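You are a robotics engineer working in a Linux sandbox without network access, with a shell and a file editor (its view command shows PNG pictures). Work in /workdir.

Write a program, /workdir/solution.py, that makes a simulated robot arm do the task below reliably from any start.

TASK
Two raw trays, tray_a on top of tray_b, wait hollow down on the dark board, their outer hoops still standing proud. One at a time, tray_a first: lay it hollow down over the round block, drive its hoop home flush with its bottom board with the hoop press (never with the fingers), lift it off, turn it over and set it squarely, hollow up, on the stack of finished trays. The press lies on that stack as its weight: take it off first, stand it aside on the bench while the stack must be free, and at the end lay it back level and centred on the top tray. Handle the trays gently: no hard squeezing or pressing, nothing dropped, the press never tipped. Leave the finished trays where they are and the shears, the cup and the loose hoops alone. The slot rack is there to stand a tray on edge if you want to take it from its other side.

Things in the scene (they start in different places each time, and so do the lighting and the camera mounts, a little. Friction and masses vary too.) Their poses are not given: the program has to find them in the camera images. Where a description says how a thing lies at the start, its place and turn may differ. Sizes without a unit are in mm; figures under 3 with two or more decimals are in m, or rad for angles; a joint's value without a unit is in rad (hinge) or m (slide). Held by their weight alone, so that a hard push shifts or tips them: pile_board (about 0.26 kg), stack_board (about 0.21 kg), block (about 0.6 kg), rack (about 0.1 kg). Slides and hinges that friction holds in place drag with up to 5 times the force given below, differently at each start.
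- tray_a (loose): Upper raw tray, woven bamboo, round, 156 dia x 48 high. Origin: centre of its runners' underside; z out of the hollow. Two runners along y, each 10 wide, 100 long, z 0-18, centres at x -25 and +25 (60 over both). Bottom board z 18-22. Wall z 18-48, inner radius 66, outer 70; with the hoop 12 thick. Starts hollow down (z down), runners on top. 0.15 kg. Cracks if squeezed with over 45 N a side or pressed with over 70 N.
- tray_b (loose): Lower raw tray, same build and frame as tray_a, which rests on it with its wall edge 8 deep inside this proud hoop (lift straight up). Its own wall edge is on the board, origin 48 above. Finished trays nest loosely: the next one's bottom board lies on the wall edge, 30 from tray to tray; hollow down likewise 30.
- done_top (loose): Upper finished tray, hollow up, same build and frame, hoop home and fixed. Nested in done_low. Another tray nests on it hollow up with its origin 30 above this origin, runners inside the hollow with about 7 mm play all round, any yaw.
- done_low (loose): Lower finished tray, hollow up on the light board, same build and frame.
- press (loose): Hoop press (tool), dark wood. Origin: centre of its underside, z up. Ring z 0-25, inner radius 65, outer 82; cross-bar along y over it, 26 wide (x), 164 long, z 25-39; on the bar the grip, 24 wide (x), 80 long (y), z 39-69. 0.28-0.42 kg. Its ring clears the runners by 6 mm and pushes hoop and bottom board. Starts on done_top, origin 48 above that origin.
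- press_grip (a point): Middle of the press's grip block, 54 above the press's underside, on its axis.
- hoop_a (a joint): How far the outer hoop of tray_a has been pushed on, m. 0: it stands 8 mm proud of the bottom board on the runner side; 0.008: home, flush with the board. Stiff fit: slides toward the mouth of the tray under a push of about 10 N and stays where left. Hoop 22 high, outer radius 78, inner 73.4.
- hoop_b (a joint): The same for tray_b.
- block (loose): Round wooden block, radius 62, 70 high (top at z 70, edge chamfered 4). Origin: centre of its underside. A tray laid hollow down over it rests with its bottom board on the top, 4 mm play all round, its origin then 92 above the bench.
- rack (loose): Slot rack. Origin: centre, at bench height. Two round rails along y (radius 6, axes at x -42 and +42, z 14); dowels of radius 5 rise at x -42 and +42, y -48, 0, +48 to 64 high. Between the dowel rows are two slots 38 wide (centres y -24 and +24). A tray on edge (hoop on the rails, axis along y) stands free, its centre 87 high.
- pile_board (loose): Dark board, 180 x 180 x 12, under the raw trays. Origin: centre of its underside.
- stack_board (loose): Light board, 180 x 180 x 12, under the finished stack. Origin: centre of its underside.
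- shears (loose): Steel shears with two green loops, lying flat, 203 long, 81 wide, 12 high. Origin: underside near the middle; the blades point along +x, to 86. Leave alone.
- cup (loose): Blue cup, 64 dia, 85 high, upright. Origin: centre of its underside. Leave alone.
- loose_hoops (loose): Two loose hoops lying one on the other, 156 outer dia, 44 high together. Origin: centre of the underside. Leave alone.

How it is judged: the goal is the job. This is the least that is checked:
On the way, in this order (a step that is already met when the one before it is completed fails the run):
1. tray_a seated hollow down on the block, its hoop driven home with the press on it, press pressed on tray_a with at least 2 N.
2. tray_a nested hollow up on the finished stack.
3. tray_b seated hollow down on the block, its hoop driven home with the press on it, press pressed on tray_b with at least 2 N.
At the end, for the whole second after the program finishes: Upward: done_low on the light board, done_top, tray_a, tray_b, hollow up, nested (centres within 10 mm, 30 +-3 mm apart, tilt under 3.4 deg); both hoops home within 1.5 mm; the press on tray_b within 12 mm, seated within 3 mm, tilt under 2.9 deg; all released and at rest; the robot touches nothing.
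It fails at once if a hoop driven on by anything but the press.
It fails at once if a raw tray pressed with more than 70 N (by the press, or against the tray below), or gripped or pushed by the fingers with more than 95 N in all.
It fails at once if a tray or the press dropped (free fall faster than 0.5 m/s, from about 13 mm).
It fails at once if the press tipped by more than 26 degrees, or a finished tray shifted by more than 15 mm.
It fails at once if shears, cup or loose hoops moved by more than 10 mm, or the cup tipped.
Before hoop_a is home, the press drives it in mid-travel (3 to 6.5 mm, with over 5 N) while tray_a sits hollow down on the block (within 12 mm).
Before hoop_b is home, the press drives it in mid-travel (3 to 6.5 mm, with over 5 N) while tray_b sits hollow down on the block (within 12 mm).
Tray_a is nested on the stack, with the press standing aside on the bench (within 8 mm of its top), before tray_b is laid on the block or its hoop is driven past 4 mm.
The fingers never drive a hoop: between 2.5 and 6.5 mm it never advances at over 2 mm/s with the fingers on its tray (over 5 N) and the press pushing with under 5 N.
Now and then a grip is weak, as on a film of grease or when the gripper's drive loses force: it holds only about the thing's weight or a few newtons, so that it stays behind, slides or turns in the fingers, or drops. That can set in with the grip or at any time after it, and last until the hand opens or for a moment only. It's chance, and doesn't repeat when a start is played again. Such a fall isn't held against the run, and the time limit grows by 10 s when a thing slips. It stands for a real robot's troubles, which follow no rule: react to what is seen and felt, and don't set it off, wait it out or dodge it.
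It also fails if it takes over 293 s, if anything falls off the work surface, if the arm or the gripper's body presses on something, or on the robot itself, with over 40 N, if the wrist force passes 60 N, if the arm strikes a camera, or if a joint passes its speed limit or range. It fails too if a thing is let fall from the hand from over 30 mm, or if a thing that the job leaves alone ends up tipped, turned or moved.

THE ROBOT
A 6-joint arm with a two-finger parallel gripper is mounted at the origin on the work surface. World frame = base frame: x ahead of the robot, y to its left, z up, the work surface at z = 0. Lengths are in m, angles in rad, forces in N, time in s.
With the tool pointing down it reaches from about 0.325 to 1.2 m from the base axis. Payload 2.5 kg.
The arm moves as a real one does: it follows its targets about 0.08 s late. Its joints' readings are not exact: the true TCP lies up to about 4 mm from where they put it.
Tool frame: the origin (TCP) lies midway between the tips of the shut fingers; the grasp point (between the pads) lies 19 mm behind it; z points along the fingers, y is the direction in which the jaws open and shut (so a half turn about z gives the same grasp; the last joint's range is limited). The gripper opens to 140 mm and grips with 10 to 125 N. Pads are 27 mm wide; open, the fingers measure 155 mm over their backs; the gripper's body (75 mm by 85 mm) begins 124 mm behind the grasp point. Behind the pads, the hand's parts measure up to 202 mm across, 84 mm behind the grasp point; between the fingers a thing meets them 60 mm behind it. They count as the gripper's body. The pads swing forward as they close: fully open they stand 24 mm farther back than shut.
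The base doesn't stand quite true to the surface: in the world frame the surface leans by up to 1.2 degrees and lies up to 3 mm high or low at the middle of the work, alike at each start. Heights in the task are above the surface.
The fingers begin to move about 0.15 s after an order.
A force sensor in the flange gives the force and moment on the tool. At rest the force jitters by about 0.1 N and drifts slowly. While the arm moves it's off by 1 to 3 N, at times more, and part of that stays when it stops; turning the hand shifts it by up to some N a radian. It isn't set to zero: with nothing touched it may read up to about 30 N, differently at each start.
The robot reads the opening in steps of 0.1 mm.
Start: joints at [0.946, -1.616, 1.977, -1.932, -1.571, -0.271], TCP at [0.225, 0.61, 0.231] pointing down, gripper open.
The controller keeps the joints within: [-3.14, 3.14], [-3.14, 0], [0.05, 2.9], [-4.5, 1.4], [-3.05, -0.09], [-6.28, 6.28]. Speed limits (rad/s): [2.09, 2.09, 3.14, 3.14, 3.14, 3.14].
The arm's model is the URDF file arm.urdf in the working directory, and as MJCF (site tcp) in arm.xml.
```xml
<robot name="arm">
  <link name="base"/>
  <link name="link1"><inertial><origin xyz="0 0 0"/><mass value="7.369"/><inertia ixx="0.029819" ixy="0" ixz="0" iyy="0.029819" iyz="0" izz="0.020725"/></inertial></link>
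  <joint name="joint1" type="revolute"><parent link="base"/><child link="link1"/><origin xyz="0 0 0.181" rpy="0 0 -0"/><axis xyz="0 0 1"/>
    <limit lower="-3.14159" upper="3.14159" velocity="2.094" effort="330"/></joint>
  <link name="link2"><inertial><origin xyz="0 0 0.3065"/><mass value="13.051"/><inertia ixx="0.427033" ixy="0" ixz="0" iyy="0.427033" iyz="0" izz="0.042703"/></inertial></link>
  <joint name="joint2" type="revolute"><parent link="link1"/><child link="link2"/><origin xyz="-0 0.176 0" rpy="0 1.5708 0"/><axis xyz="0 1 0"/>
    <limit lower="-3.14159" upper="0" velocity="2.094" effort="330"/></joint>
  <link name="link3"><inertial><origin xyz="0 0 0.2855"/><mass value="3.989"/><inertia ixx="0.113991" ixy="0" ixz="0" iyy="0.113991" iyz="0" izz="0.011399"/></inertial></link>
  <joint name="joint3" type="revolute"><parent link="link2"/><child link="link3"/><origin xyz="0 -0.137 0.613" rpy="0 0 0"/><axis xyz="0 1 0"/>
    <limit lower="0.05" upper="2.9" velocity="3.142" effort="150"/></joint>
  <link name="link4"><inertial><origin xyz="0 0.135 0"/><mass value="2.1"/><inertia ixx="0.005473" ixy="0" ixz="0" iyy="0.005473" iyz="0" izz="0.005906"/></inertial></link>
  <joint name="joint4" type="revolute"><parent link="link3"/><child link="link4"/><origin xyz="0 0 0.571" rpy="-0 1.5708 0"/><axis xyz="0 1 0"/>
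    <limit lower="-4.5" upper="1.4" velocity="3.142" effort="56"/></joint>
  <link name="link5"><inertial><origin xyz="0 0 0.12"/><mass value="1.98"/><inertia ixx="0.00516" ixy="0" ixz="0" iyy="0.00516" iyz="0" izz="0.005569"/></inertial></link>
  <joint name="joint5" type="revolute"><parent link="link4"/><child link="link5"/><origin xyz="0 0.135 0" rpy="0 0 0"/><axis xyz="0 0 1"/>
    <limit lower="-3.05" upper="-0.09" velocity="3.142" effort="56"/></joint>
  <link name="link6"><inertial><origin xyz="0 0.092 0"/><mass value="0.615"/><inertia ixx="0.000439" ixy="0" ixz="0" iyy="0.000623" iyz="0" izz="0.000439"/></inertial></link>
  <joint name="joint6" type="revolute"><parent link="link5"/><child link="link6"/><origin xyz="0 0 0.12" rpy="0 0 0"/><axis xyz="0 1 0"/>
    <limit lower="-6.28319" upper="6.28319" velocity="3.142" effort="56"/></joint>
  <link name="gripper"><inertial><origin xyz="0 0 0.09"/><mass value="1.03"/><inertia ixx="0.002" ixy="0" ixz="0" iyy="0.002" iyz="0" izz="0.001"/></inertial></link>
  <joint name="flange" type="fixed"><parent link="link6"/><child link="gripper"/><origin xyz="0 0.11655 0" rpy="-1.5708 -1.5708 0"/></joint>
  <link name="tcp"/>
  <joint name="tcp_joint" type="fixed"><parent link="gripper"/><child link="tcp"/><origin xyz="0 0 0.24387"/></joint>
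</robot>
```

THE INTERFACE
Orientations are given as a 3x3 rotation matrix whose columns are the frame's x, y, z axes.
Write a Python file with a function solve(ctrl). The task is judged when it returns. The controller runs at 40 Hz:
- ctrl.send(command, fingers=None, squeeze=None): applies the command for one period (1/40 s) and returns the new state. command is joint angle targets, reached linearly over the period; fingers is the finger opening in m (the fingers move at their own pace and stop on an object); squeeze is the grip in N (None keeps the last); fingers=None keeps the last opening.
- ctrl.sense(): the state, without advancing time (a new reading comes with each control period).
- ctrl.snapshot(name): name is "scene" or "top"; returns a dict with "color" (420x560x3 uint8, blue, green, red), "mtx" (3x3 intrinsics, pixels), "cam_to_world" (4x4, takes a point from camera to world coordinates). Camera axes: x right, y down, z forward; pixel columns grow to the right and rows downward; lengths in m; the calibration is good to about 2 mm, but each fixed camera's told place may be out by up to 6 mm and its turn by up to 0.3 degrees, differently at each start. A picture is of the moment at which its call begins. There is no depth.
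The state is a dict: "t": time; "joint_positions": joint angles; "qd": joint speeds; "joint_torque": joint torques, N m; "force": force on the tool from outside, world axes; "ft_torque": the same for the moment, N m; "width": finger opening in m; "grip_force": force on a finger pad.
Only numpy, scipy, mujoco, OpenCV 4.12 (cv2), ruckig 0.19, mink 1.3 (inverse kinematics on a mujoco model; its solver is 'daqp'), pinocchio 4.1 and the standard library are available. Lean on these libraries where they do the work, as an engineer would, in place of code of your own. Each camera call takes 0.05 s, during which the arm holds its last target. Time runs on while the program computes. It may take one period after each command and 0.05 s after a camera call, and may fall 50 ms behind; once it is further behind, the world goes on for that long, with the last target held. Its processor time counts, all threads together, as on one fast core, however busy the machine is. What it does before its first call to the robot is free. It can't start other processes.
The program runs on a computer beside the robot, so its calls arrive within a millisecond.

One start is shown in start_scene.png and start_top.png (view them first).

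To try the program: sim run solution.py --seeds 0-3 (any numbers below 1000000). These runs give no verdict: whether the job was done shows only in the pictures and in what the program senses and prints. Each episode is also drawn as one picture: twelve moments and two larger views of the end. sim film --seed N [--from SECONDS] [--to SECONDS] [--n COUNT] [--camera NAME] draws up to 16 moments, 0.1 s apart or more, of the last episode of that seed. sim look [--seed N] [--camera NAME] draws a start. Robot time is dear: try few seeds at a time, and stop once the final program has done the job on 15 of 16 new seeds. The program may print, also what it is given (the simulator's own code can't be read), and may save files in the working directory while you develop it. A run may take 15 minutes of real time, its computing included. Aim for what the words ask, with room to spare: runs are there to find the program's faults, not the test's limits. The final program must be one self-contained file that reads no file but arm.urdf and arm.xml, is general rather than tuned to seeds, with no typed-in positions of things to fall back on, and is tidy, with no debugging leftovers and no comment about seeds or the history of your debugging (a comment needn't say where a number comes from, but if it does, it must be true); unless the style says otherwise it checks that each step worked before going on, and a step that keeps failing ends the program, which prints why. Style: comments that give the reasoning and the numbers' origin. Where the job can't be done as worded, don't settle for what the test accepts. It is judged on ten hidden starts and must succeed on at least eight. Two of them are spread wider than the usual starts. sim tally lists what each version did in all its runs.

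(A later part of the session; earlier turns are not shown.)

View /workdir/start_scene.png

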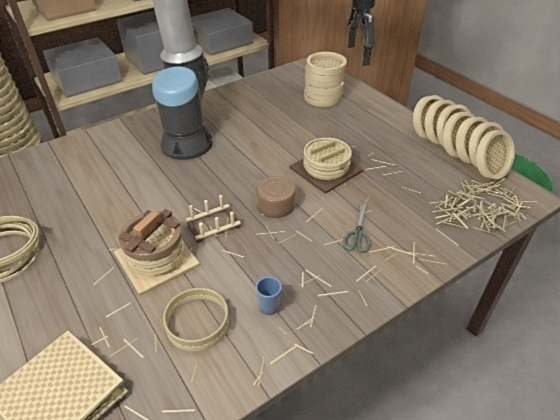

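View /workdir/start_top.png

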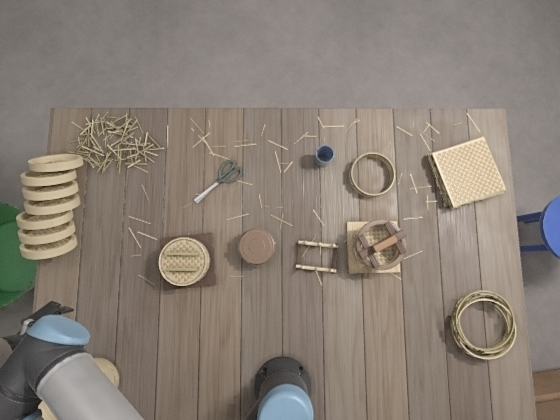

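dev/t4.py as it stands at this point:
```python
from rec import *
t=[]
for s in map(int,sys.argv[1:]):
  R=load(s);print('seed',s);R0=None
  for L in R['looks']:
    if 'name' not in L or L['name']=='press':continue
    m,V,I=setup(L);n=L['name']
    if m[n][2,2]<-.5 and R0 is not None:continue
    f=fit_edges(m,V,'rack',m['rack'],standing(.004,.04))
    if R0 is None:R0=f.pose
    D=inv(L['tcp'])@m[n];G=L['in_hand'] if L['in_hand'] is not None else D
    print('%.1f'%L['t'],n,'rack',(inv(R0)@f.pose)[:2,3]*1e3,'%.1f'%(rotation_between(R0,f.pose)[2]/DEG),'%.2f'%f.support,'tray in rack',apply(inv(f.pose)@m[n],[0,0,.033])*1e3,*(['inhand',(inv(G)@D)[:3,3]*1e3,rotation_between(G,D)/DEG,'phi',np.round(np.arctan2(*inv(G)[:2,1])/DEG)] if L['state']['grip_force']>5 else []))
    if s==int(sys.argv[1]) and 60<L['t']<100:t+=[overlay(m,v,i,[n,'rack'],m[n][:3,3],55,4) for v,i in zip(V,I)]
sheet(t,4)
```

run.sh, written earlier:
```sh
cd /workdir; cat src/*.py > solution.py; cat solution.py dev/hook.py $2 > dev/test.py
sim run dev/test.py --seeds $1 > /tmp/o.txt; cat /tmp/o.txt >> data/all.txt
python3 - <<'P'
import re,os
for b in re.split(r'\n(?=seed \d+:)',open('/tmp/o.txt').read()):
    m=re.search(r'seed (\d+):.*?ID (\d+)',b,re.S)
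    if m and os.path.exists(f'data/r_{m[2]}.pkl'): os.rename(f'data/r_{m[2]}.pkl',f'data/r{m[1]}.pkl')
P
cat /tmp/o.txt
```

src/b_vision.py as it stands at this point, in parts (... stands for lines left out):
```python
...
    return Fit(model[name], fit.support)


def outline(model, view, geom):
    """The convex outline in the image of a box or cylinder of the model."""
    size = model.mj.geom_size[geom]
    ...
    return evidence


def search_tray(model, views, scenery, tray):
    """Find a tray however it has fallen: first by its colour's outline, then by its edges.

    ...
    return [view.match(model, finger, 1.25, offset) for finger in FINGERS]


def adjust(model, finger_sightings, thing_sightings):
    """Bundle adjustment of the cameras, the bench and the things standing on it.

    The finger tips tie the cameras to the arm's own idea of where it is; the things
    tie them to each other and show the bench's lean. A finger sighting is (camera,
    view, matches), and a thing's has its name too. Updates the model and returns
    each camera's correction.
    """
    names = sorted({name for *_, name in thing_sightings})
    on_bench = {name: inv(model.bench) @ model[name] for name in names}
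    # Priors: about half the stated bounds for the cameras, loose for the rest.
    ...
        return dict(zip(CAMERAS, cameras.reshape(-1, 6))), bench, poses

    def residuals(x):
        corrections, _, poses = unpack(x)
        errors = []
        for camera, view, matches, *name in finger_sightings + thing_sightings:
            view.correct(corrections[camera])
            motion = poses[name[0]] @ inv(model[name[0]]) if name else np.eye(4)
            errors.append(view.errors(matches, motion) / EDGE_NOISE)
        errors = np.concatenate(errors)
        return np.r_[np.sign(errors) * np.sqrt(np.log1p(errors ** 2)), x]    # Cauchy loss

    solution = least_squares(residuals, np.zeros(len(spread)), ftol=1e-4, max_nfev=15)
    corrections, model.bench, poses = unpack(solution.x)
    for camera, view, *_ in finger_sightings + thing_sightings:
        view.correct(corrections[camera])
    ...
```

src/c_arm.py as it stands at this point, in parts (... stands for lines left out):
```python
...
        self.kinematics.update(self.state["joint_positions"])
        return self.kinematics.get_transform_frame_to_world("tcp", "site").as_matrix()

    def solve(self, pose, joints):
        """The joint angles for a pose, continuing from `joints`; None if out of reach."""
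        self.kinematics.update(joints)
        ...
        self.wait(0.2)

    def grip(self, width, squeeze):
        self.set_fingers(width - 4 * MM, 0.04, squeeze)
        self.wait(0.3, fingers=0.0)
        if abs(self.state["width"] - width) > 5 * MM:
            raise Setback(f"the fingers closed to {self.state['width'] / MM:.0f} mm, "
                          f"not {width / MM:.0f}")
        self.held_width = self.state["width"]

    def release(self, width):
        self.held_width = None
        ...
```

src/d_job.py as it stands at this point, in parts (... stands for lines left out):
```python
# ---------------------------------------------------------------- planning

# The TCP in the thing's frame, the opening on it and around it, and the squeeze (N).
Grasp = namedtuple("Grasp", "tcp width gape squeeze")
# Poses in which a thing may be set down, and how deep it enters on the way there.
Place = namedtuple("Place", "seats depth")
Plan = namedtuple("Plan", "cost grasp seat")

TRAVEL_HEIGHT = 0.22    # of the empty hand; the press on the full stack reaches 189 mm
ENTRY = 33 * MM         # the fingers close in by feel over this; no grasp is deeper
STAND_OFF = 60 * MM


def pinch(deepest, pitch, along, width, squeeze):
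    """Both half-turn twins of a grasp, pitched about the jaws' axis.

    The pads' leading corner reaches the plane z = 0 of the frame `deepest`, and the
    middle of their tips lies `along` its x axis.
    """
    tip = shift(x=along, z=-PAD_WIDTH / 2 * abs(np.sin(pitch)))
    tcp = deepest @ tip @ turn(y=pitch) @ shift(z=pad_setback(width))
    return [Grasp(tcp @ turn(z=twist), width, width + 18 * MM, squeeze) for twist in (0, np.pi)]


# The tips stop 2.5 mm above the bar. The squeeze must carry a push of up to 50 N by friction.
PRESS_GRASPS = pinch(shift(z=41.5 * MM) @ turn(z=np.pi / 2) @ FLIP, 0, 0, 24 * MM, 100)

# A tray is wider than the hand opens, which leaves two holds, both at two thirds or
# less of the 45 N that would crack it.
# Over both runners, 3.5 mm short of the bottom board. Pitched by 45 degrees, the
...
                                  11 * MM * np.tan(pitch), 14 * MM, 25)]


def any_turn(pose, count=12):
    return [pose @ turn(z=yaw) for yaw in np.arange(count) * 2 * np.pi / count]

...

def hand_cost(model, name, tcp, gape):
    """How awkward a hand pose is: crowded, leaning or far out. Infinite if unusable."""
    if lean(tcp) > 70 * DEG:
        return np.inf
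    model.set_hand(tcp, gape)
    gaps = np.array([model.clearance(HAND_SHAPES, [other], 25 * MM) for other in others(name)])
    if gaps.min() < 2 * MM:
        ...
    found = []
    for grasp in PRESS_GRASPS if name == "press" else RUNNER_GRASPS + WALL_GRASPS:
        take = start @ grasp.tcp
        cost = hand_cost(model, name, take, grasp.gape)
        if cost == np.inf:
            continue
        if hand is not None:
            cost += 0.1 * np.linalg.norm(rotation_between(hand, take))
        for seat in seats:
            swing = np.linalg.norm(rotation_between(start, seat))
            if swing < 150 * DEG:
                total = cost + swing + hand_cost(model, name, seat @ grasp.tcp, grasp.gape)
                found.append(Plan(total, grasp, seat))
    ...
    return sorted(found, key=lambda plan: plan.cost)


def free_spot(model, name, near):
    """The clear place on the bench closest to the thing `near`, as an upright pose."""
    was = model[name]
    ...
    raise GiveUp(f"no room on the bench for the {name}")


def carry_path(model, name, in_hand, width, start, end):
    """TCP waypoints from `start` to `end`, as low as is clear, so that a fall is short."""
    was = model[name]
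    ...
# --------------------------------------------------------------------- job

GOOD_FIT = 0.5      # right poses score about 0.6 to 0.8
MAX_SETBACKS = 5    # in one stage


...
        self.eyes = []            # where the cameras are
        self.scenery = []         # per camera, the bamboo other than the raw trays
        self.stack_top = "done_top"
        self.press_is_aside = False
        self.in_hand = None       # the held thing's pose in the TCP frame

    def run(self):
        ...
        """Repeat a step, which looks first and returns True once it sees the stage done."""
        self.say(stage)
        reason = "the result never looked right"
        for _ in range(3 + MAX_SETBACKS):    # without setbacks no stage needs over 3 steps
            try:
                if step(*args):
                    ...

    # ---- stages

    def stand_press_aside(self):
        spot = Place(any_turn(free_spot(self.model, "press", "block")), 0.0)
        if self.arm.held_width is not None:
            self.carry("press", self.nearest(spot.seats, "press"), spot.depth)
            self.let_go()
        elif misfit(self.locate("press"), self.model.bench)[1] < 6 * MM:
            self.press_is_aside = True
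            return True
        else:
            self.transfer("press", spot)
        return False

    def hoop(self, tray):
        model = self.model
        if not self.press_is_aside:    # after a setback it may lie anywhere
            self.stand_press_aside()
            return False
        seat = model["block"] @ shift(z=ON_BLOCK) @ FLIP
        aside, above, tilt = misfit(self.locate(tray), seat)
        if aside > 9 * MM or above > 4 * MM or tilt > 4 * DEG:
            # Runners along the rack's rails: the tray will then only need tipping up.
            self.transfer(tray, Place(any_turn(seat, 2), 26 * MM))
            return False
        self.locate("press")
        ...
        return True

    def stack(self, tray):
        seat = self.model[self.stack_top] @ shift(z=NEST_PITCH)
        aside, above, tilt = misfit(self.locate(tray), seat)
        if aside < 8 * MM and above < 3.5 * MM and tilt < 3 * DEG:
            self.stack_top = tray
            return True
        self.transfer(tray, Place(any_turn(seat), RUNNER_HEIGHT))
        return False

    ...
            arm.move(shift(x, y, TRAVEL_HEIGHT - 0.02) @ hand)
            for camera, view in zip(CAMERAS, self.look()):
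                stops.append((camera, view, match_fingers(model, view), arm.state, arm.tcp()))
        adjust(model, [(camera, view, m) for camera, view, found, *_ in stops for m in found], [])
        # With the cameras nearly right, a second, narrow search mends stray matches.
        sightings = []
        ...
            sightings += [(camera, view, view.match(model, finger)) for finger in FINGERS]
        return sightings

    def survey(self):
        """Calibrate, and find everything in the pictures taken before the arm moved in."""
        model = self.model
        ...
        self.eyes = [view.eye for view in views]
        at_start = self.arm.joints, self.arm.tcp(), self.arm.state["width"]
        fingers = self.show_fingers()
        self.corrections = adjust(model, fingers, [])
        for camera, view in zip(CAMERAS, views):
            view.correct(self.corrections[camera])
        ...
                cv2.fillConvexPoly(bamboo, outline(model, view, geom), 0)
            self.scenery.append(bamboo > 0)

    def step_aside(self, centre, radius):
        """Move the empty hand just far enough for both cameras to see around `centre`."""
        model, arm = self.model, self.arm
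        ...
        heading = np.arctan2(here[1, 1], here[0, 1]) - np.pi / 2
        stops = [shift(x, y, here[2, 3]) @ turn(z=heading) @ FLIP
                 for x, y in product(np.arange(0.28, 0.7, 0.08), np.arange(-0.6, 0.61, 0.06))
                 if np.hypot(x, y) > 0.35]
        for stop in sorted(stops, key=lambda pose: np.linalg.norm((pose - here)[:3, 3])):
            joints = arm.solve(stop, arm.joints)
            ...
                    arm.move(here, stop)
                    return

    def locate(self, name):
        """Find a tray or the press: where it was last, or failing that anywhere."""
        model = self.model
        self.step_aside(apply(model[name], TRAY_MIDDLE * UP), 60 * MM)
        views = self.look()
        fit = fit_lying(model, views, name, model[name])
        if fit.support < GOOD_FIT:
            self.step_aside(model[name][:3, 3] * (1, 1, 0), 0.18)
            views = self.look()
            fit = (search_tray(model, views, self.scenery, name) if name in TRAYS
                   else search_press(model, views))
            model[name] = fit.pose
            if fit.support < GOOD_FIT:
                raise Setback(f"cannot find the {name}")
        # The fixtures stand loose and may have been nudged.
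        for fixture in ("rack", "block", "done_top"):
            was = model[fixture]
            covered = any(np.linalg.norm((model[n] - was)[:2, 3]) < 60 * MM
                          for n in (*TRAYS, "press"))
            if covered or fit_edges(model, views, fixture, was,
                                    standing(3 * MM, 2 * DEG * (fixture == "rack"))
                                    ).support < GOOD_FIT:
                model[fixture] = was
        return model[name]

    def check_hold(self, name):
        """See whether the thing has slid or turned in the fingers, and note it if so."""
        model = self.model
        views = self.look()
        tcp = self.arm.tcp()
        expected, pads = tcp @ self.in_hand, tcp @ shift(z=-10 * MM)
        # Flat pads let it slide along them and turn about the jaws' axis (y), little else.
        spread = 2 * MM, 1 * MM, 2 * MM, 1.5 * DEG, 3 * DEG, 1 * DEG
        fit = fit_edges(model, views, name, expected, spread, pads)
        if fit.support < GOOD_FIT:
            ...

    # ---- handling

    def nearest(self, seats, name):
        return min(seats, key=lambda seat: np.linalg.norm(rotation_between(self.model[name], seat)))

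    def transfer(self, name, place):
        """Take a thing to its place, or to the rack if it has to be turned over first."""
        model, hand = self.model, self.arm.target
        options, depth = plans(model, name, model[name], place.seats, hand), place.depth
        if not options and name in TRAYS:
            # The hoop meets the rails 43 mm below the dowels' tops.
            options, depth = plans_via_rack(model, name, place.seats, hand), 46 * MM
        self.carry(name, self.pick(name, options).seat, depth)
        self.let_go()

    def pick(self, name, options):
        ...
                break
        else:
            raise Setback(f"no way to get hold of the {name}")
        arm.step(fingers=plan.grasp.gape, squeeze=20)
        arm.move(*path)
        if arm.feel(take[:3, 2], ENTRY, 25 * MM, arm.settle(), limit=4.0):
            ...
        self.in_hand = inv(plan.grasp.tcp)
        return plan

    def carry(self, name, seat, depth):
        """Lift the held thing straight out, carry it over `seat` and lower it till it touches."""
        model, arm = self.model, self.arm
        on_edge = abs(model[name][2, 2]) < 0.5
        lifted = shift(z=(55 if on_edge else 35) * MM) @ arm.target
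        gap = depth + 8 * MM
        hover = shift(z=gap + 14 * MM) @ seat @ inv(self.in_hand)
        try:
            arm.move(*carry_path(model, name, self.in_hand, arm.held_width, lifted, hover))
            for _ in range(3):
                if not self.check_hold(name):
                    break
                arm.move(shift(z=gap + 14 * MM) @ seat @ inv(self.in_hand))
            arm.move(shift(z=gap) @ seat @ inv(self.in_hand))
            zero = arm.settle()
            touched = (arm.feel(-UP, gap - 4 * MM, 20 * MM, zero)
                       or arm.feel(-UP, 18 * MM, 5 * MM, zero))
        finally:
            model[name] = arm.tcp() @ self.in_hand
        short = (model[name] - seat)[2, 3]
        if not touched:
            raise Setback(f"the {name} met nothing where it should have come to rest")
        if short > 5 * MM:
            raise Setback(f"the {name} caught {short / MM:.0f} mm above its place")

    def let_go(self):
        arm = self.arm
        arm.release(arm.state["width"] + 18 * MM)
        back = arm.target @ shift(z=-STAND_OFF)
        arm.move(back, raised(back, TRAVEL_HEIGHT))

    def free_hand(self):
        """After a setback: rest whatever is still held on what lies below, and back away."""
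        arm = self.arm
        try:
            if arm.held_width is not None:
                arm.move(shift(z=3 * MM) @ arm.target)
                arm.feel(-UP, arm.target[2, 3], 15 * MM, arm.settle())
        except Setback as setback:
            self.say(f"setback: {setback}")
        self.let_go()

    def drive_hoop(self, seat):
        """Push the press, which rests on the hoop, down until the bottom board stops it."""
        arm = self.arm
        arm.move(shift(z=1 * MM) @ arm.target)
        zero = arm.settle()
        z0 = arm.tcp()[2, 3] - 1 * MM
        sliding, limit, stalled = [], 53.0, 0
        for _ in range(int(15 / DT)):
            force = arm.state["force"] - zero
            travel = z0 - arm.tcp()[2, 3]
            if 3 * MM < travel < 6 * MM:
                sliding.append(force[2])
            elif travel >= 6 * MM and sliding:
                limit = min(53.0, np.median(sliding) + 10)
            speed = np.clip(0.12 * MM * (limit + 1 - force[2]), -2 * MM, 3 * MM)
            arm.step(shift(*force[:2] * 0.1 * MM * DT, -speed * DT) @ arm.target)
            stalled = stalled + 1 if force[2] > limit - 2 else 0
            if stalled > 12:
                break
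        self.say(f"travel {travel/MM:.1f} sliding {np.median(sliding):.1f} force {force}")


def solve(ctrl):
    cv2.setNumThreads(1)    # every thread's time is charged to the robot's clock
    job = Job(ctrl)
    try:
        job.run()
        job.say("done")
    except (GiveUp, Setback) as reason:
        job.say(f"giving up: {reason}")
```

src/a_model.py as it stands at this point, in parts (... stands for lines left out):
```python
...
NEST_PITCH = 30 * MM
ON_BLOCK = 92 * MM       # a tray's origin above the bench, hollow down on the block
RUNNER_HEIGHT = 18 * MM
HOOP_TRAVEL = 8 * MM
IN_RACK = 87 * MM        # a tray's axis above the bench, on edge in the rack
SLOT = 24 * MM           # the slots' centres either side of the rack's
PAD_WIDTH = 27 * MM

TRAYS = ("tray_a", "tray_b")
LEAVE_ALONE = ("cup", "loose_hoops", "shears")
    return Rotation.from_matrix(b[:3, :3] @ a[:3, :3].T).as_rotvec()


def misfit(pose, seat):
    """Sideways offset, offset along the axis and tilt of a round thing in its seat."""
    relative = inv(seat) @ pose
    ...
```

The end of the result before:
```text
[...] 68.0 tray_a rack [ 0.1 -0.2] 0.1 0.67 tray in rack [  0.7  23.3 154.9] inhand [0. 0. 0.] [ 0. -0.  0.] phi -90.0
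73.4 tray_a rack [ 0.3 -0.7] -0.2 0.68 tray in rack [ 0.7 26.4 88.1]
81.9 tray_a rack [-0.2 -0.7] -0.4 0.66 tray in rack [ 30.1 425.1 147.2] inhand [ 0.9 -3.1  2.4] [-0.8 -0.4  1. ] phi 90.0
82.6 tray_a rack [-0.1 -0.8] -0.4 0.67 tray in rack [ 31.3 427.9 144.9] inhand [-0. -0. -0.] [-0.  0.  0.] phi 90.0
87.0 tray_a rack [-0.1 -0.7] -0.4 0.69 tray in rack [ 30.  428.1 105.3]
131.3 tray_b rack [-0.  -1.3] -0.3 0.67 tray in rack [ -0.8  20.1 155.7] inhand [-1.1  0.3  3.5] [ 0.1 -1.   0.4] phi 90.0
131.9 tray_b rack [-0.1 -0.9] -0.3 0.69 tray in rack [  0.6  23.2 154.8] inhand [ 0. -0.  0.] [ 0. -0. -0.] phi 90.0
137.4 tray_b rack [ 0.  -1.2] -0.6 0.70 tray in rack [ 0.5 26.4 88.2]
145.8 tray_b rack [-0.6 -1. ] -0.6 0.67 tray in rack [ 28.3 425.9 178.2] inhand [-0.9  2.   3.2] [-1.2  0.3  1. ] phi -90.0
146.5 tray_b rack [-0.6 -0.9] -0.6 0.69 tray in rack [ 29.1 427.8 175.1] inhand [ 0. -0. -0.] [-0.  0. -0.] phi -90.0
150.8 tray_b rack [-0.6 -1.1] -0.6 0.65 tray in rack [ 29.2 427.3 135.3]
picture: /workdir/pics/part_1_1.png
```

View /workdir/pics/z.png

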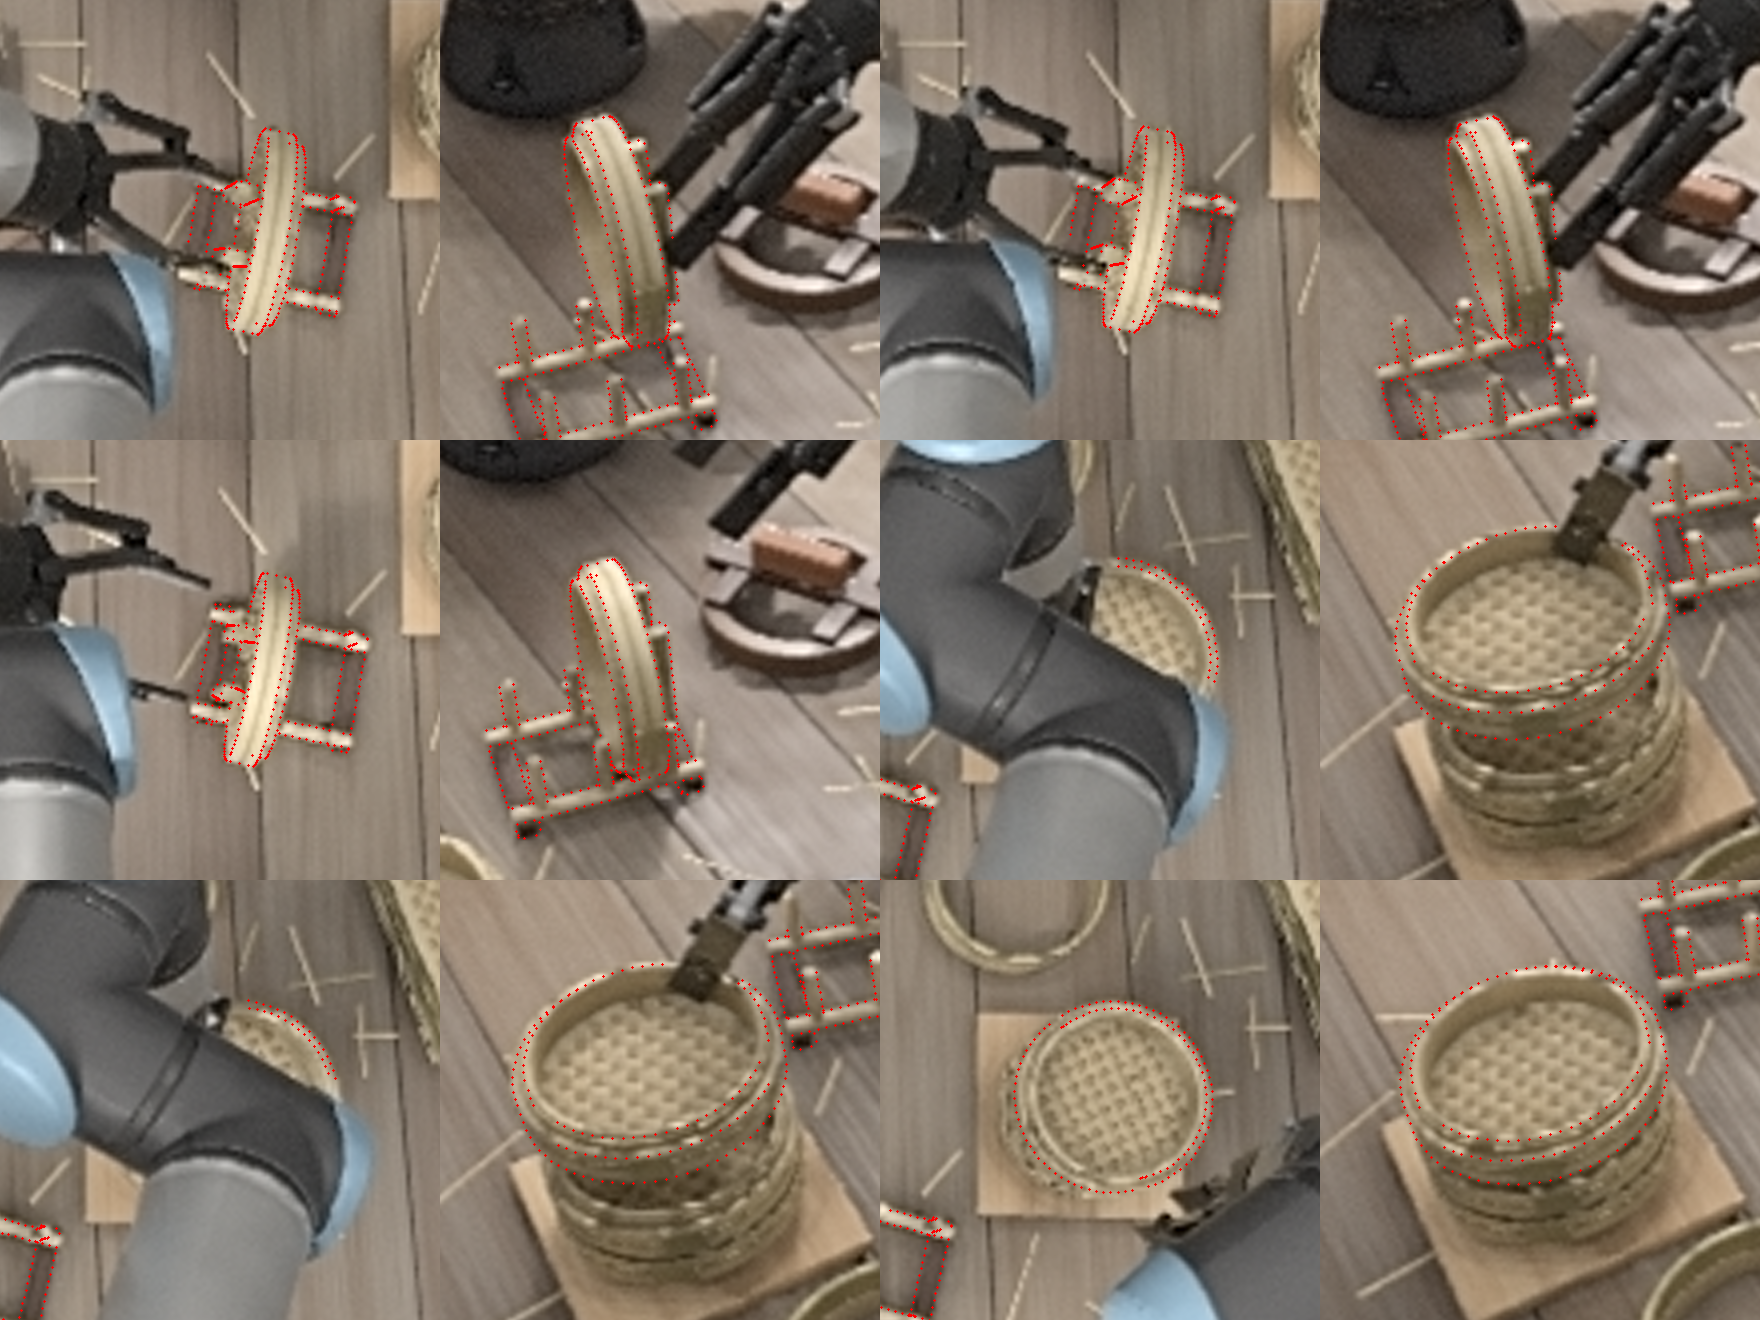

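```bash
cd /workdir; python3 - <<'E'
p='src/b_vision.py';s=open(p).read()
s=s.replace("def adjust(model, finger_sightings, thing_sightings):","def adjust(model, finger_sightings, thing_sightings=(), touches=np.zeros((0, 3))):")
s=s.replace('''    tie them to each other and show the bench's lean. A finger sighting is (camera,
    view, matches), and a thing's has its name too. Updates the model and returns
    each camera's correction.
    """
''','''    tie them to each other and to the bench, which the `touches` (points felt on it)
    fix. A finger sighting is (camera, view, matches), and a thing's has its name too.
    Updates the model and the views, and returns each camera's correction.
    """
    sightings = [*finger_sightings, *thing_sightings]
''').replace("in finger_sightings + thing_sightings:","in sightings:")
s=s.replace('''        corrections, _, poses = unpack(x)''','''        corrections, bench, poses = unpack(x)''')
s=s.replace('''        return np.r_[np.sign(errors) * np.sqrt(np.log1p(errors ** 2)), x]    # Cauchy loss
''','''        robust = np.sign(errors) * np.sqrt(np.log1p(errors ** 2))    # Cauchy loss
        return np.r_[robust, apply(inv(bench), touches)[:, 2] / (0.1 * MM), x]
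''')
open(p,'w').write(s)
p='src/c_arm.py';s=open(p).read()
s=s.replace('''        self.set_fingers(width - 4 * MM, 0.04, squeeze)
        self.wait(0.3, fingers=0.0)
        if abs(self.state["width"] - width) > 5 * MM:''','''        """Close on a thing `width` wide. The pads give by up to 4 mm under the squeeze."""
        self.set_fingers(width - 4 * MM, 0.04, squeeze)
        self.wait(0.3, fingers=0.0)
        if abs(self.state["width"] - (width - 2 * MM)) > 5 * MM:''')
s=s.replace('''        self.held_width = self.state["width"]
''','''        if self.state["grip_force"] < squeeze / 2:
            raise Setback(f"the grip is weak, {self.state['grip_force']:.0f} N")
        self.held_width = self.state["width"]
''')
open(p,'w').write(s)

p='src/d_job.py';s=open(p).read()
def cut(a,b,new):
    global s
    i=s.index(a);j=s.index(b,i);s=s[:i]+new+s[j:]
cut("# The TCP in the thing's frame","# Poses in which",'''# The TCP in the thing's frame, the opening on it, the squeeze (N), and a handicap
# that makes the planner prefer others.
Grasp = namedtuple("Grasp", "tcp width squeeze handicap")
''')
s=s.replace("STAND_OFF = 60 * MM\n","STAND_OFF = 60 * MM     # from here on they move only along their own axis\nGAPE = 18 * MM          # how much wider than a thing they open around it\n")
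s=s.replace("along, width, squeeze):","along, width, squeeze, handicap=0.0):").replace("width, width + 18 * MM, squeeze)","width, squeeze, handicap)")
s=s.replace("plan.grasp.gape","plan.grasp.width + GAPE").replace("grasp.gape","grasp.width + GAPE").replace('arm.state["width"] + 18 * MM','arm.state["width"] + GAPE')
cut("# A tray is wider","def any_turn",'''# A tray is wider than the hand opens, which leaves two holds. The squeeze is well under
# the 45 N that cracks it, as the drive can overshoot by a quarter when it catches again.
TRAY_SQUEEZE = 26
# Over both runners, 3.5 mm short of the bottom board. Pitched by 45 degrees, the
# hand can swing the tray from flat to on edge while itself staying clear of the bench.
RUNNER_GRASPS = [grasp for pitch in np.array([0, -45, 45]) * DEG
                 for grasp in pinch(shift(z=14.5 * MM) @ turn(z=np.pi / 2), pitch,
                                    PAD_WIDTH / 2 * np.sin(pitch), 60 * MM, TRAY_SQUEEZE)]
# On wall and hoop from the hollow side, 3.5 mm short of the floor. The flat inner pad
# bridges the curve, so the 12 mm feel like 14. Some pitch lets the hand take a tray on
# edge from above the level, clear of neighbours and of the wrist's singularity. But a
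# pitched pad bears on the wall beyond the hoop and twists the tray, which drags the
# light rack along. Hence the handicap on pitch and on holds not level with the centre.
WALL_GRASPS = [grasp for around in np.arange(0, 360, 15) * DEG
               for pitch in np.array([0, -22, 22, -30, 30]) * DEG
               for grasp in pinch(turn(z=around) @ shift(y=71 * MM, z=25.5 * MM) @ FLIP, pitch,
                                  11 * MM * np.tan(pitch), 14 * MM, TRAY_SQUEEZE,
                                  handicap=4 * abs(pitch) + 6 * abs(np.cos(around)))]


''')
s=s.replace('''    if lean(tcp) > 70 * DEG:
        return np.inf
''','''    corners = list(product((-PAD_WIDTH / 2, PAD_WIDTH / 2), (-gape / 2, gape / 2), [0]))
    if lean(tcp) > 72 * DEG or apply(inv(model.bench) @ tcp, corners)[:, 2].min() < 8 * MM:
        return np.inf
''')
s=s.replace("cost = hand_cost(model, name, take,","cost = grasp.handicap + hand_cost(model, name, take,")
cut("def free_spot","def carry_path",'''def free_spot(model, near, radius):
    """The place closest to `near` (x, y) where the bench is bare for `radius` around."""
    spots = np.mgrid[0.26:0.85:0.01, -0.4:0.401:0.01].reshape(2, -1).T    # the work area
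    room = np.min([np.linalg.norm(spots - model[name][:2, 3], axis=1) - extent * MM
                   for name, extent in FOOTPRINTS.items()], axis=0)
    spots = spots[(room > radius) & (np.linalg.norm(spots, axis=1) > NEAREST_REACH)]
    if not len(spots):
        raise GiveUp("no room on the bench")
    return model.bench @ shift(*spots[np.argmin(np.linalg.norm(spots - near, axis=1))])


''')
s=s.replace('''

def pinch(''','''NEAREST_REACH = 0.36    # from the base's axis; the limit is 0.325
# Radii (mm) to keep free: round the boards' and the rack's corners, the block with a
# tray on it, and the things to be left alone with 20 to spare.
FOOTPRINTS = {"pile_board": 127, "stack_board": 127, "rack": 90, "block": 78,
              "cup": 52, "loose_hoops": 98, "shears": 125}


def pinch(''',1)
s=s.replace("MAX_SETBACKS = 5    # in one stage","MAX_STEPS = 9       # in one stage; without setbacks none needs more than 3")
s=s.replace("for _ in range(3 + MAX_SETBACKS):    # without setbacks no stage needs over 3 steps","for _ in range(MAX_STEPS):")
s=s.replace("        self.press_is_aside = False\n","        self.press_spot = None\n        self.press_is_aside = False\n        self.astray = {}          # things not properly set down: where each may well be\n")
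cut("    def stand_press_aside","    def hoop(",'''    def stand_press_aside(self):
        model = self.model
        seats = any_turn(self.press_spot)
        if self.arm.held_width is not None:    # straight from driving a hoop
            self.carry("press", min(seats, key=lambda s: angle_between(model["press"], s)), 0.0)
            self.set_down("press")
            return False
        _, above, tilt = misfit(self.locate("press"), model.bench)
        room = model.clearance(["press"], others("press"), 30 * MM)
        self.press_is_aside = above < 5 * MM and tilt < 3 * DEG and room > 25 * MM
        if not self.press_is_aside:
            self.transfer("press", Place(seats, 0.0))
        return self.press_is_aside

''')
s=s.replace('''        seat = self.model[self.stack_top] @ shift(z=NEST_PITCH)
        aside, above, tilt = misfit(self.locate(tray), seat)
        if aside < 8 * MM and above < 3.5 * MM and tilt < 3 * DEG:
            self.stack_top = tray
            return True
        self.transfer(tray, Place(any_turn(seat), RUNNER_HEIGHT))''','''        pose = self.locate(tray)
        seat = self.model[self.stack_top] @ shift(z=NEST_PITCH)
        aside, above, tilt = misfit(pose, seat)
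        if aside < 8 * MM and above < 4 * MM and tilt < 3 * DEG:
            self.stack_top = tray
            return True
        self.transfer(tray, Place(any_turn(seat), RUNNER_HEIGHT))''')
s=s.replace("for m in found], [])","for m in found])").replace("adjust(model, fingers, [])","adjust(model, fingers)")
cut("    def survey(","    def step_aside",'''    def touch_bench(self):
        """Three well-spread points of the bench, felt with the finger tips.

        The things stand in a row, so the pictures alone leave the lean across it open.
        """
        arm, points = self.arm, []
        for near in ((0.75, 0.05), (0.35, -0.3), (0.35, 0.3)):
            over = shift(*free_spot(self.model, near, 60 * MM)[:3, 3] + 14 * MM * UP) @ FLIP
            arm.move(raised(arm.target, TRAVEL_HEIGHT), raised(over, TRAVEL_HEIGHT), over)
            if not arm.feel(-UP, 30 * MM, 8 * MM, arm.settle()):
                raise GiveUp("the bench is not where the cameras put it")
            points.append(apply(arm.tcp(), -pad_setback(arm.state["width"]) * UP))
        arm.move(raised(arm.target, TRAVEL_HEIGHT))
        return np.array(points)

    def survey(self):
        """Calibrate, and find everything in the pictures taken before the arm moved in."""
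        model = self.model
        views = self.look()
        self.eyes = [view.eye for view in views]
        robot_at_start = self.arm.joints, self.arm.tcp(), self.arm.state["width"]
        fingers = self.show_fingers()
        for view, correction in zip(views, adjust(model, fingers).values()):
            view.correct(correction)
        model.set_robot(*robot_at_start)
        find_everything(model, views)
        touches = self.touch_bench()

        model.set_robot(*robot_at_start)
        names = [name for name in AT_START if name not in LEAVE_ALONE]
        for _ in range(2):
            fits = [fit_edges(model, views, name, model[name], standing(3 * MM, 3 * DEG))
                    for name in names]
            things = [(camera, view, view.match(model, name, 2), name)
                      for name in names for camera, view in zip(CAMERAS, views)]
            self.corrections = adjust(model, fingers, things, touches)
            assume_hidden(model)
        for name, fit in zip(names, fits):
            if fit.support < GOOD_FIT - 0.1:
                raise GiveUp(f"cannot make out the {name}")
        self.scenery = [view.bamboo() & ~covered_by(model, view, TRAYS) for view in views]

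''')
s=s.replace("if np.hypot(x, y) > 0.35]","if np.hypot(x, y) > NEAREST_REACH]")
s=s.replace('''        seat = model["block"] @ shift(z=ON_BLOCK) @ FLIP
        aside, above, tilt = misfit(self.locate(tray), seat)''','''        pose = self.locate(tray)
        # Runners along the rack's rails: the tray will later only need tipping up.
        lined_up = shift(*(model["block"] - model["rack"])[:3, 3]) @ model["rack"]
        seat = lined_up @ shift(z=ON_BLOCK) @ FLIP
        aside, above, tilt = misfit(pose, seat)''').replace("            # Runners along the rack's rails: the tray will then only need tipping up.\n","").replace("any_turn(seat, 2), 26 * MM))","any_turn(seat, 2), HOLLOW_DEPTH))")
cut("    def locate(","    def check_hold",'''    def locate(self, name):
        """Find a tray or the press: where it was left, or failing that anywhere."""
        model = self.model
        if name not in self.astray:
            self.step_aside(apply(model[name], TRAY_MIDDLE * UP), 60 * MM)
            views, left_at = self.look(), model[name]
            if fit_lying(model, views, name, left_at).support < GOOD_FIT:
                self.astray[name] = [left_at]
        if name in self.astray:
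            self.step_aside(model[name][:3, 3] * (1, 1, 0.5), 0.18)
            views = self.look()
            fits = [fit_lying(model, views, name, guess) for guess in self.astray[name]]
            fits.append(search_tray(model, views, self.scenery, name) if name in TRAYS
                        else search_press(model, views))
            model[name], support = max(fits, key=lambda fit: fit.support)
            if support < GOOD_FIT:
                raise Setback(f"cannot find the {name}")
            del self.astray[name]
        self.refit_fixtures(views)
        return model[name]

    def refit_fixtures(self, views):
        """Rack, block and stack stand loose, so follow any that is in plain view."""
        model = self.model
        for fixture, yaw in (("rack", 2 * DEG), ("block", 0), ("done_top", 0)):
            was = model[fixture]
            covered = any(np.linalg.norm((model[name] - was)[:2, 3]) < 90 * MM
                          for name in (*TRAYS, "press"))
            if not covered and not model.robot_hides(apply(was, DRUM[::8] * 50 * MM), self.eyes):
                if fit_edges(model, views, fixture, was, standing(4 * MM, yaw)).support < GOOD_FIT:
                    model[fixture] = was

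''')
cut("    def nearest(","    def transfer","")
s=s.replace('''.seat, depth)
        self.let_go()''','''.seat, depth)
        self.set_down(name)''')
cut("    def carry(self","    def let_go",'''    def carry(self, name, seat, depth):
        """Lift the held thing straight out, carry it over `seat` and lower it into it."""
        model, arm = self.model, self.arm
        self.astray[name] = [model[name], seat]
        on_edge = abs(model[name][2, 2]) < 0.5
        hover = shift(z=depth + 22 * MM) @ seat
        try:
            arm.move(shift(z=(RACK_DEPTH if on_edge else HOLLOW_DEPTH) + 8 * MM) @ arm.target)
            arm.move(*carry_path(model, name, self.in_hand, arm.held_width, arm.target,
                                 hover @ inv(self.in_hand)))
            # If it catches: look and try again, then a little to each side.
            for aim in np.array([(0, 0), (0, 0), (0, 3), (0, -3), (3, 0), (-3, 0)]) * MM:
                for _ in range(3):
                    if not self.check_hold(name):
                        break
                    arm.move(hover @ inv(self.in_hand))
                short = self.lower(shift(*aim) @ seat, depth)
                if short < 5 * MM:
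                    return
                self.say(f"the {name} caught {short / MM:.0f} mm above its place")
                arm.move(hover @ inv(self.in_hand))
            raise Setback(f"the {name} will not go into its place")
        finally:
            model[name] = arm.tcp() @ self.in_hand

    def lower(self, seat, depth):
        """Lower the held thing until it touches; returns how far above `seat` that was."""
        arm, seated = self.arm, seat @ inv(self.in_hand)
        arm.move(shift(z=depth + 8 * MM) @ seated)
        zero = arm.settle()
        if not (arm.feel(-UP, depth + 4 * MM, 20 * MM, zero)
                or arm.feel(-UP, 18 * MM, 5 * MM, zero)):
            raise Setback("nothing was there to set it on")
        return (arm.tcp() - seated)[2, 3]

    def set_down(self, name):
        self.let_go()
        del self.astray[name]

''')
cut("    def drive_hoop","def solve(",'''    def drive_hoop(self, seat):
        """Push the press, which rests on the hoop at `seat`, until the bottom board stops it.

        The hoop may drag with 10 to 50 N, while the wrist takes 60 and the tray 70. So
        up to 52 N is allowed over the first 6 mm, which shows the drag, and after that
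        only 12 N more than the drag. The speed falls as the force nears what is allowed,
        slowly enough for the lagging arm to stop against the board without overshoot.
        """
        arm, most = self.arm, 52.0
        start = arm.tcp()[2, 3]
        arm.move(shift(z=1 * MM) @ arm.target)
        zero = arm.settle()
        drag, allowed, stalled = [], most, 0.0
        for _ in range(round(25 / DT)):
            force = arm.state["force"] - zero
            travel = start - arm.tcp()[2, 3]
            if travel > HOOP_TRAVEL + 5 * MM:
                raise Setback("the fingers slid down the press")
            if travel > 6 * MM:
                allowed = min(most, np.percentile(drag, 80) + 12)
            elif travel > 2 * MM:
                drag.append(force[2])
            speed = np.clip(0.12 * MM * (allowed + 1 - force[2]), -2 * MM, 3 * MM)
            give = 0.1 * MM * force[:2]    # yield sideways, so as not to shove the block
            arm.step(shift(*give * DT, -speed * DT) @ arm.target)
            stalled = stalled + DT if force[2] > allowed - 1.5 else 0.0
            if stalled > 0.3:
                break
        else:
            raise Setback("the press never came to a stop")
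        # A hoop partly driven by an earlier try travels less; then the height must tell.
        self.model["press"] = arm.tcp() @ self.in_hand
        if max(travel, (seat - self.model["press"])[2, 3]) < HOOP_TRAVEL - 1.5 * MM:
            raise Setback(f"the hoop stuck after {travel / MM:.1f} mm")
        self.say(f"hoop driven {travel / MM:.1f} mm, stopped firm under {force[2]:.0f} N")


''')
s=s.replace('''            # The hoop meets the rails 43 mm below the dowels' tops.
''','').replace("hand), 46 * MM","hand), RACK_DEPTH")
s=s.replace("np.linalg.norm(rotation_between(hand, take))","angle_between(hand, take)").replace("np.linalg.norm(rotation_between(start, seat))","angle_between(start, seat)")
open(p,'w').write(s)

p='src/a_model.py';s=open(p).read()
s=s.replace("HOOP_TRAVEL = 8","HOLLOW_DEPTH = 26 * MM\nHOOP_TRAVEL = 8").replace("PAD_WIDTH = 27 * MM\n","RACK_DEPTH = 44 * MM     # from the dowels' tops down to the rails\nPAD_WIDTH = 27 * MM\n")
s=s.replace("def misfit(",'''def angle_between(a, b):
    return np.arccos(np.clip((np.sum(a[:3, :3] * b[:3, :3]) - 1) / 2, -1, 1))


def misfit(''')
open(p,'w').write(s)
p='src/b_vision.py';s=open(p).read()
cut("def outline(","def search_tray",'''def find_everything(model, views):
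    """Place all things in the model as they lie at the start, the most distinctive first."""
    found = []
    for name, (height, over_bench) in AT_START.items():
        guesses = [pose @ over_bench for pose in find_roughly(model, views[0], name, height, found)]
        model[name] = guesses[0]
        if name not in LEAVE_ALONE:
            best_fit(model, views, name, guesses, standing(5 * MM, 3 * DEG))
        found.append(name)
    align_runners(model, views, "tray_a")
    assume_hidden(model)


def assume_hidden(model):
    """Put what lies under tray_a and the press squarely there, until it can be seen."""
    model["tray_b"] = model["tray_a"] @ shift(z=NEST_PITCH)
    model["pile_board"] = model["tray_a"] @ shift(z=STACK_TOP) @ FLIP
    model["done_top"] = model["press"] @ shift(z=-TRAY_HEIGHT)
    model["stack_board"] = model["press"] @ shift(z=-STACK_TOP)


def covered_by(model, view, names):
    """Mask of the pixels that the named parts of the model cover."""
    mask = np.zeros(view.channels.shape[:2], np.uint8)
    for geom in np.concatenate([model.geoms[name] for name in names]):
        size = model.mj.geom_size[geom]
        if model.mj.geom_type[geom] == BOX:
            corners = np.array(list(product((-1, 1), repeat=3))) * size
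        else:
            corners = DRUM * size[[0, 0, 1]]
        world = corners @ model.data.geom_xmat[geom].reshape(3, 3).T + model.data.geom_xpos[geom]
        cv2.fillConvexPoly(mask, cv2.convexHull(np.int32(np.rint(view.project(world)))), 1)
    return mask > 0


def stray_bamboo(model, view, scenery, tray):
    """Evidence for a lost tray: +1 at unexplained bamboo, -1 where there is plainly none."""
    explained = scenery | covered_by(model, view, {*TRAYS, "done_top", "rack"} - {tray})
    evidence = np.float32(np.where(view.bamboo(), np.where(explained, 0.1, 1), -1))
    evidence[(evidence < 0) & covered_by(model, view, [*ARM_SHAPES, *HAND_SHAPES])] = 0
    return evidence


''')
open(p,'w').write(s)
E
cat > dev/inject.py <<'E'

# fault injection: let go of the held thing at random moments
_send0 = _C.send; _F = dict(n=0, held=False, at=None, rng=None, left=3)
def _send(s, q, **k):
    J = _J[0]; t = J.arm.state['t']; h = J.arm.held_width is not None
    if h and not _F['held']:
        if _F['rng'] is None: _F['rng'] = np.random.default_rng(int(abs(J.eyes[0][0])*1e7))
        if _F['left'] and _F['rng'].random() < (.2 if J.arm.state['grip_force'] > 60 else .5):
            _F['at'] = t + _F['rng'].uniform(.3, 4); _F['w'] = J.arm.held_width; _F['left'] -= 1
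    _F['held'] = h
    if _F['at'] is not None and t > _F['at']:
        if t < _F['at'] + .3: k['fingers'] = _F['w'] + .012
        else: k['fingers'] = 0.; _p('INJECTED'); _F['at'] = None
    return _send0(s, q, **k)
_C.send = _send
E
bash dev/run.sh 1,5,6,7 | grep -v 'loc press\|hold press\|s\] st\|s\] hooping'; sim tally | tail -2;  python3 dev/t4.py 1 5 6 7 | grep -v 'inhand \[[ -]*0\. '
```

```text
seed 1: ran (26.85 s, 1.85 s of it while the program computed)
  peaks (forces smoothed over 0.04 s; joint_speed as a share of its limit): {'wrist_N': 19.01, 'joint_speed': 0.56}
  printed:
       24.8 bench [ 11.8 -13.1 999.8  -5.4] ('cup', [722.0, -122.0]) ('tray_', [518.0, 378.0]) ('press', [552.0, -363.0]) ('loose', [758.0, -318.0]) ('rack', [425.0, -160.0]) ('block', [540.0, 142.0]) ('shear', [758.0, 270.0])
    Traceback (most recent call last):
      File "/workdir/dev/test.py", line 1494, in solve
        try: _solve(_C(ctrl))
             ~~~~~~^^^^^^^^^^
      File "/workdir/dev/test.py", line 1454, in solve
        job.run()
        ~~~~~~~^^
      File "/workdir/dev/test.py", line 1094, in run
        self.persist("standing the press aside", self.stand_press_aside)
        ~~~~~~~~~~~~^^^^^^^^^^^^^^^^^^^^^^^^^^^^^^^^^^^^^^^^^^^^^^^^^^^^
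      File "/workdir/dev/test.py", line 1110, in persist
        if step(*args):
           ~~~~^^^^^^^
      File "/workdir/dev/test.py", line 1122, in stand_press_aside
        seats = any_turn(self.press_spot)
      File "/workdir/dev/test.py", line 976, in any_turn
        return [pose @ turn(z=yaw) for yaw in np.arange(count) * 2 * np.pi / count]
                ~~~~~^~~~~~~~~~~~~
    ValueError: matmul: Input operand 0 does not have enough dimensions (has 0, gufunc core with signature (n?,k),(k,m?)->(n?,m?) requires 1)
    
    ID 3857559
seed 5: ran (27.08 s, 1.93 s of it while the program computed)
  peaks (forces smoothed over 0.04 s; joint_speed as a share of its limit): {'wrist_N': 18.29, 'joint_speed': 0.56}
  printed:
       25.0 bench [ 12.  -13.1 999.8  -5.6] ('cup', [750.0, -130.0]) ('tray_', [424.0, 362.0]) ('press', [531.0, -345.0]) ('loose', [758.0, -314.0]) ('rack', [545.0, 65.0]) ('block', [552.0, -106.0]) ('shear', [694.0, 250.0])
    Traceback (most recent call last):
      File "/workdir/dev/test.py", line 1494, in solve
        try: _solve(_C(ctrl))
             ~~~~~~^^^^^^^^^^
      File "/workdir/dev/test.py", line 1454, in solve
        job.run()
        ~~~~~~~^^
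      File "/workdir/dev/test.py", line 1094, in run
        self.persist("standing the press aside", self.stand_press_aside)
        ~~~~~~~~~~~~^^^^^^^^^^^^^^^^^^^^^^^^^^^^^^^^^^^^^^^^^^^^^^^^^^^^
      File "/workdir/dev/test.py", line 1110, in persist
        if step(*args):
           ~~~~^^^^^^^
      File "/workdir/dev/test.py", line 1122, in stand_press_aside
        seats = any_turn(self.press_spot)
      File "/workdir/dev/test.py", line 976, in any_turn
        return [pose @ turn(z=yaw) for yaw in np.arange(count) * 2 * np.pi / count]
                ~~~~~^~~~~~~~~~~~~
    ValueError: matmul: Input operand 0 does not have enough dimensions (has 0, gufunc core with signature (n?,k),(k,m?)->(n?,m?) requires 1)
    
    ID 3957896
seed 6: ran (26.99 s, 2.04 s of it while the program computed)
  peaks (forces smoothed over 0.04 s; joint_speed as a share of its limit): {'wrist_N': 14.54, 'joint_speed': 0.56}
  printed:
       24.8 bench [ 11.8 -13.  999.8  -5.4] ('cup', [802.0, -118.0]) ('tray_', [534.0, -389.0]) ('press', [575.0, 350.0]) ('loose', [766.0, -262.0]) ('rack', [454.0, -125.0]) ('block', [539.0, 77.0]) ('shear', [774.0, 250.0])
    Traceback (most recent call last):
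      File "/workdir/dev/test.py", line 1494, in solve
        try: _solve(_C(ctrl))
             ~~~~~~^^^^^^^^^^
      File "/workdir/dev/test.py", line 1454, in solve
        job.run()
        ~~~~~~~^^
      File "/workdir/dev/test.py", line 1094, in run
        self.persist("standing the press aside", self.stand_press_aside)
        ~~~~~~~~~~~~^^^^^^^^^^^^^^^^^^^^^^^^^^^^^^^^^^^^^^^^^^^^^^^^^^^^
      File "/workdir/dev/test.py", line 1110, in persist
        if step(*args):
           ~~~~^^^^^^^
      File "/workdir/dev/test.py", line 1122, in stand_press_aside
        seats = any_turn(self.press_spot)
      File "/workdir/dev/test.py", line 976, in any_turn
        return [pose @ turn(z=yaw) for yaw in np.arange(count) * 2 * np.pi / count]
                ~~~~~^~~~~~~~~~~~~
    ValueError: matmul: Input operand 0 does not have enough dimensions (has 0, gufunc core with signature (n?,k),(k,m?)->(n?,m?) requires 1)
    
    ID 4229320
seed 7: ran (27.61 s, 2.33 s of it while the program computed)
  peaks (forces smoothed over 0.04 s; joint_speed as a share of its limit): {'wrist_N': 13.85, 'joint_speed': 0.56}
  printed:
       25.6 bench [ 11.8 -12.8 999.8  -5.4] ('cup', [746.0, -106.0]) ('tray_', [514.0, 332.0]) ('press', [509.0, -308.0]) ('loose', [774.0, -322.0]) ('rack', [509.0, 64.0]) ('block', [459.0, -120.0]) ('shear', [742.0, 302.0])
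    Traceback (most recent call last):
      File "/workdir/dev/test.py", line 1494, in solve
        try: _solve(_C(ctrl))
             ~~~~~~^^^^^^^^^^
      File "/workdir/dev/test.py", line 1454, in solve
        job.run()
        ~~~~~~~^^
      File "/workdir/dev/test.py", line 1094, in run
        self.persist("standing the press aside", self.stand_press_aside)
        ~~~~~~~~~~~~^^^^^^^^^^^^^^^^^^^^^^^^^^^^^^^^^^^^^^^^^^^^^^^^^^^^
      File "/workdir/dev/test.py", line 1110, in persist
        if step(*args):
           ~~~~^^^^^^^
      File "/workdir/dev/test.py", line 1122, in stand_press_aside
        seats = any_turn(self.press_spot)
      File "/workdir/dev/test.py", line 976, in any_turn
        return [pose @ turn(z=yaw) for yaw in np.arange(count) * 2 * np.pi / count]
                ~~~~~^~~~~~~~~~~~~
    ValueError: matmul: Input operand 0 does not have enough dimensions (has 0, gufunc core with signature (n?,k),(k,m?)->(n?,m?) requires 1)
    
    ID 3826950
seed 1 drawn, picture: /workdir/pics/film_46_1.png
seed 5 drawn, picture: /workdir/pics/film_46_5.png
seed 6 drawn, picture: /workdir/pics/film_46_6.png
seed 7 drawn, picture: /workdir/pics/film_46_7.png
4 run
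version 7, dev/test.py: 4 runs, on seeds 1,5-7; peak wrist force 19 N, highest fall 0 mm, largest shift of a thing to be left alone 0 mm
The program as it stands hasn't run.
seed 1
seed 5
seed 6
seed 7
Traceback (most recent call last):
  File "/workdir/dev/t4.py", line 14, in <module>
    sheet(t,4)
    ~~~~~^^^^^
  File "/workdir/dev/viz.py", line 11, in sheet
    cv2.imwrite(f,np.vstack([np.hstack(t[i:i+n]) for i in range(0,len(t),n)]))
                  ~~~~~~~~~^^^^^^^^^^^^^^^^^^^^^^^^^^^^^^^^^^^^^^^^^^^^^^^^^^
ValueError: need at least one array to concatenate
```

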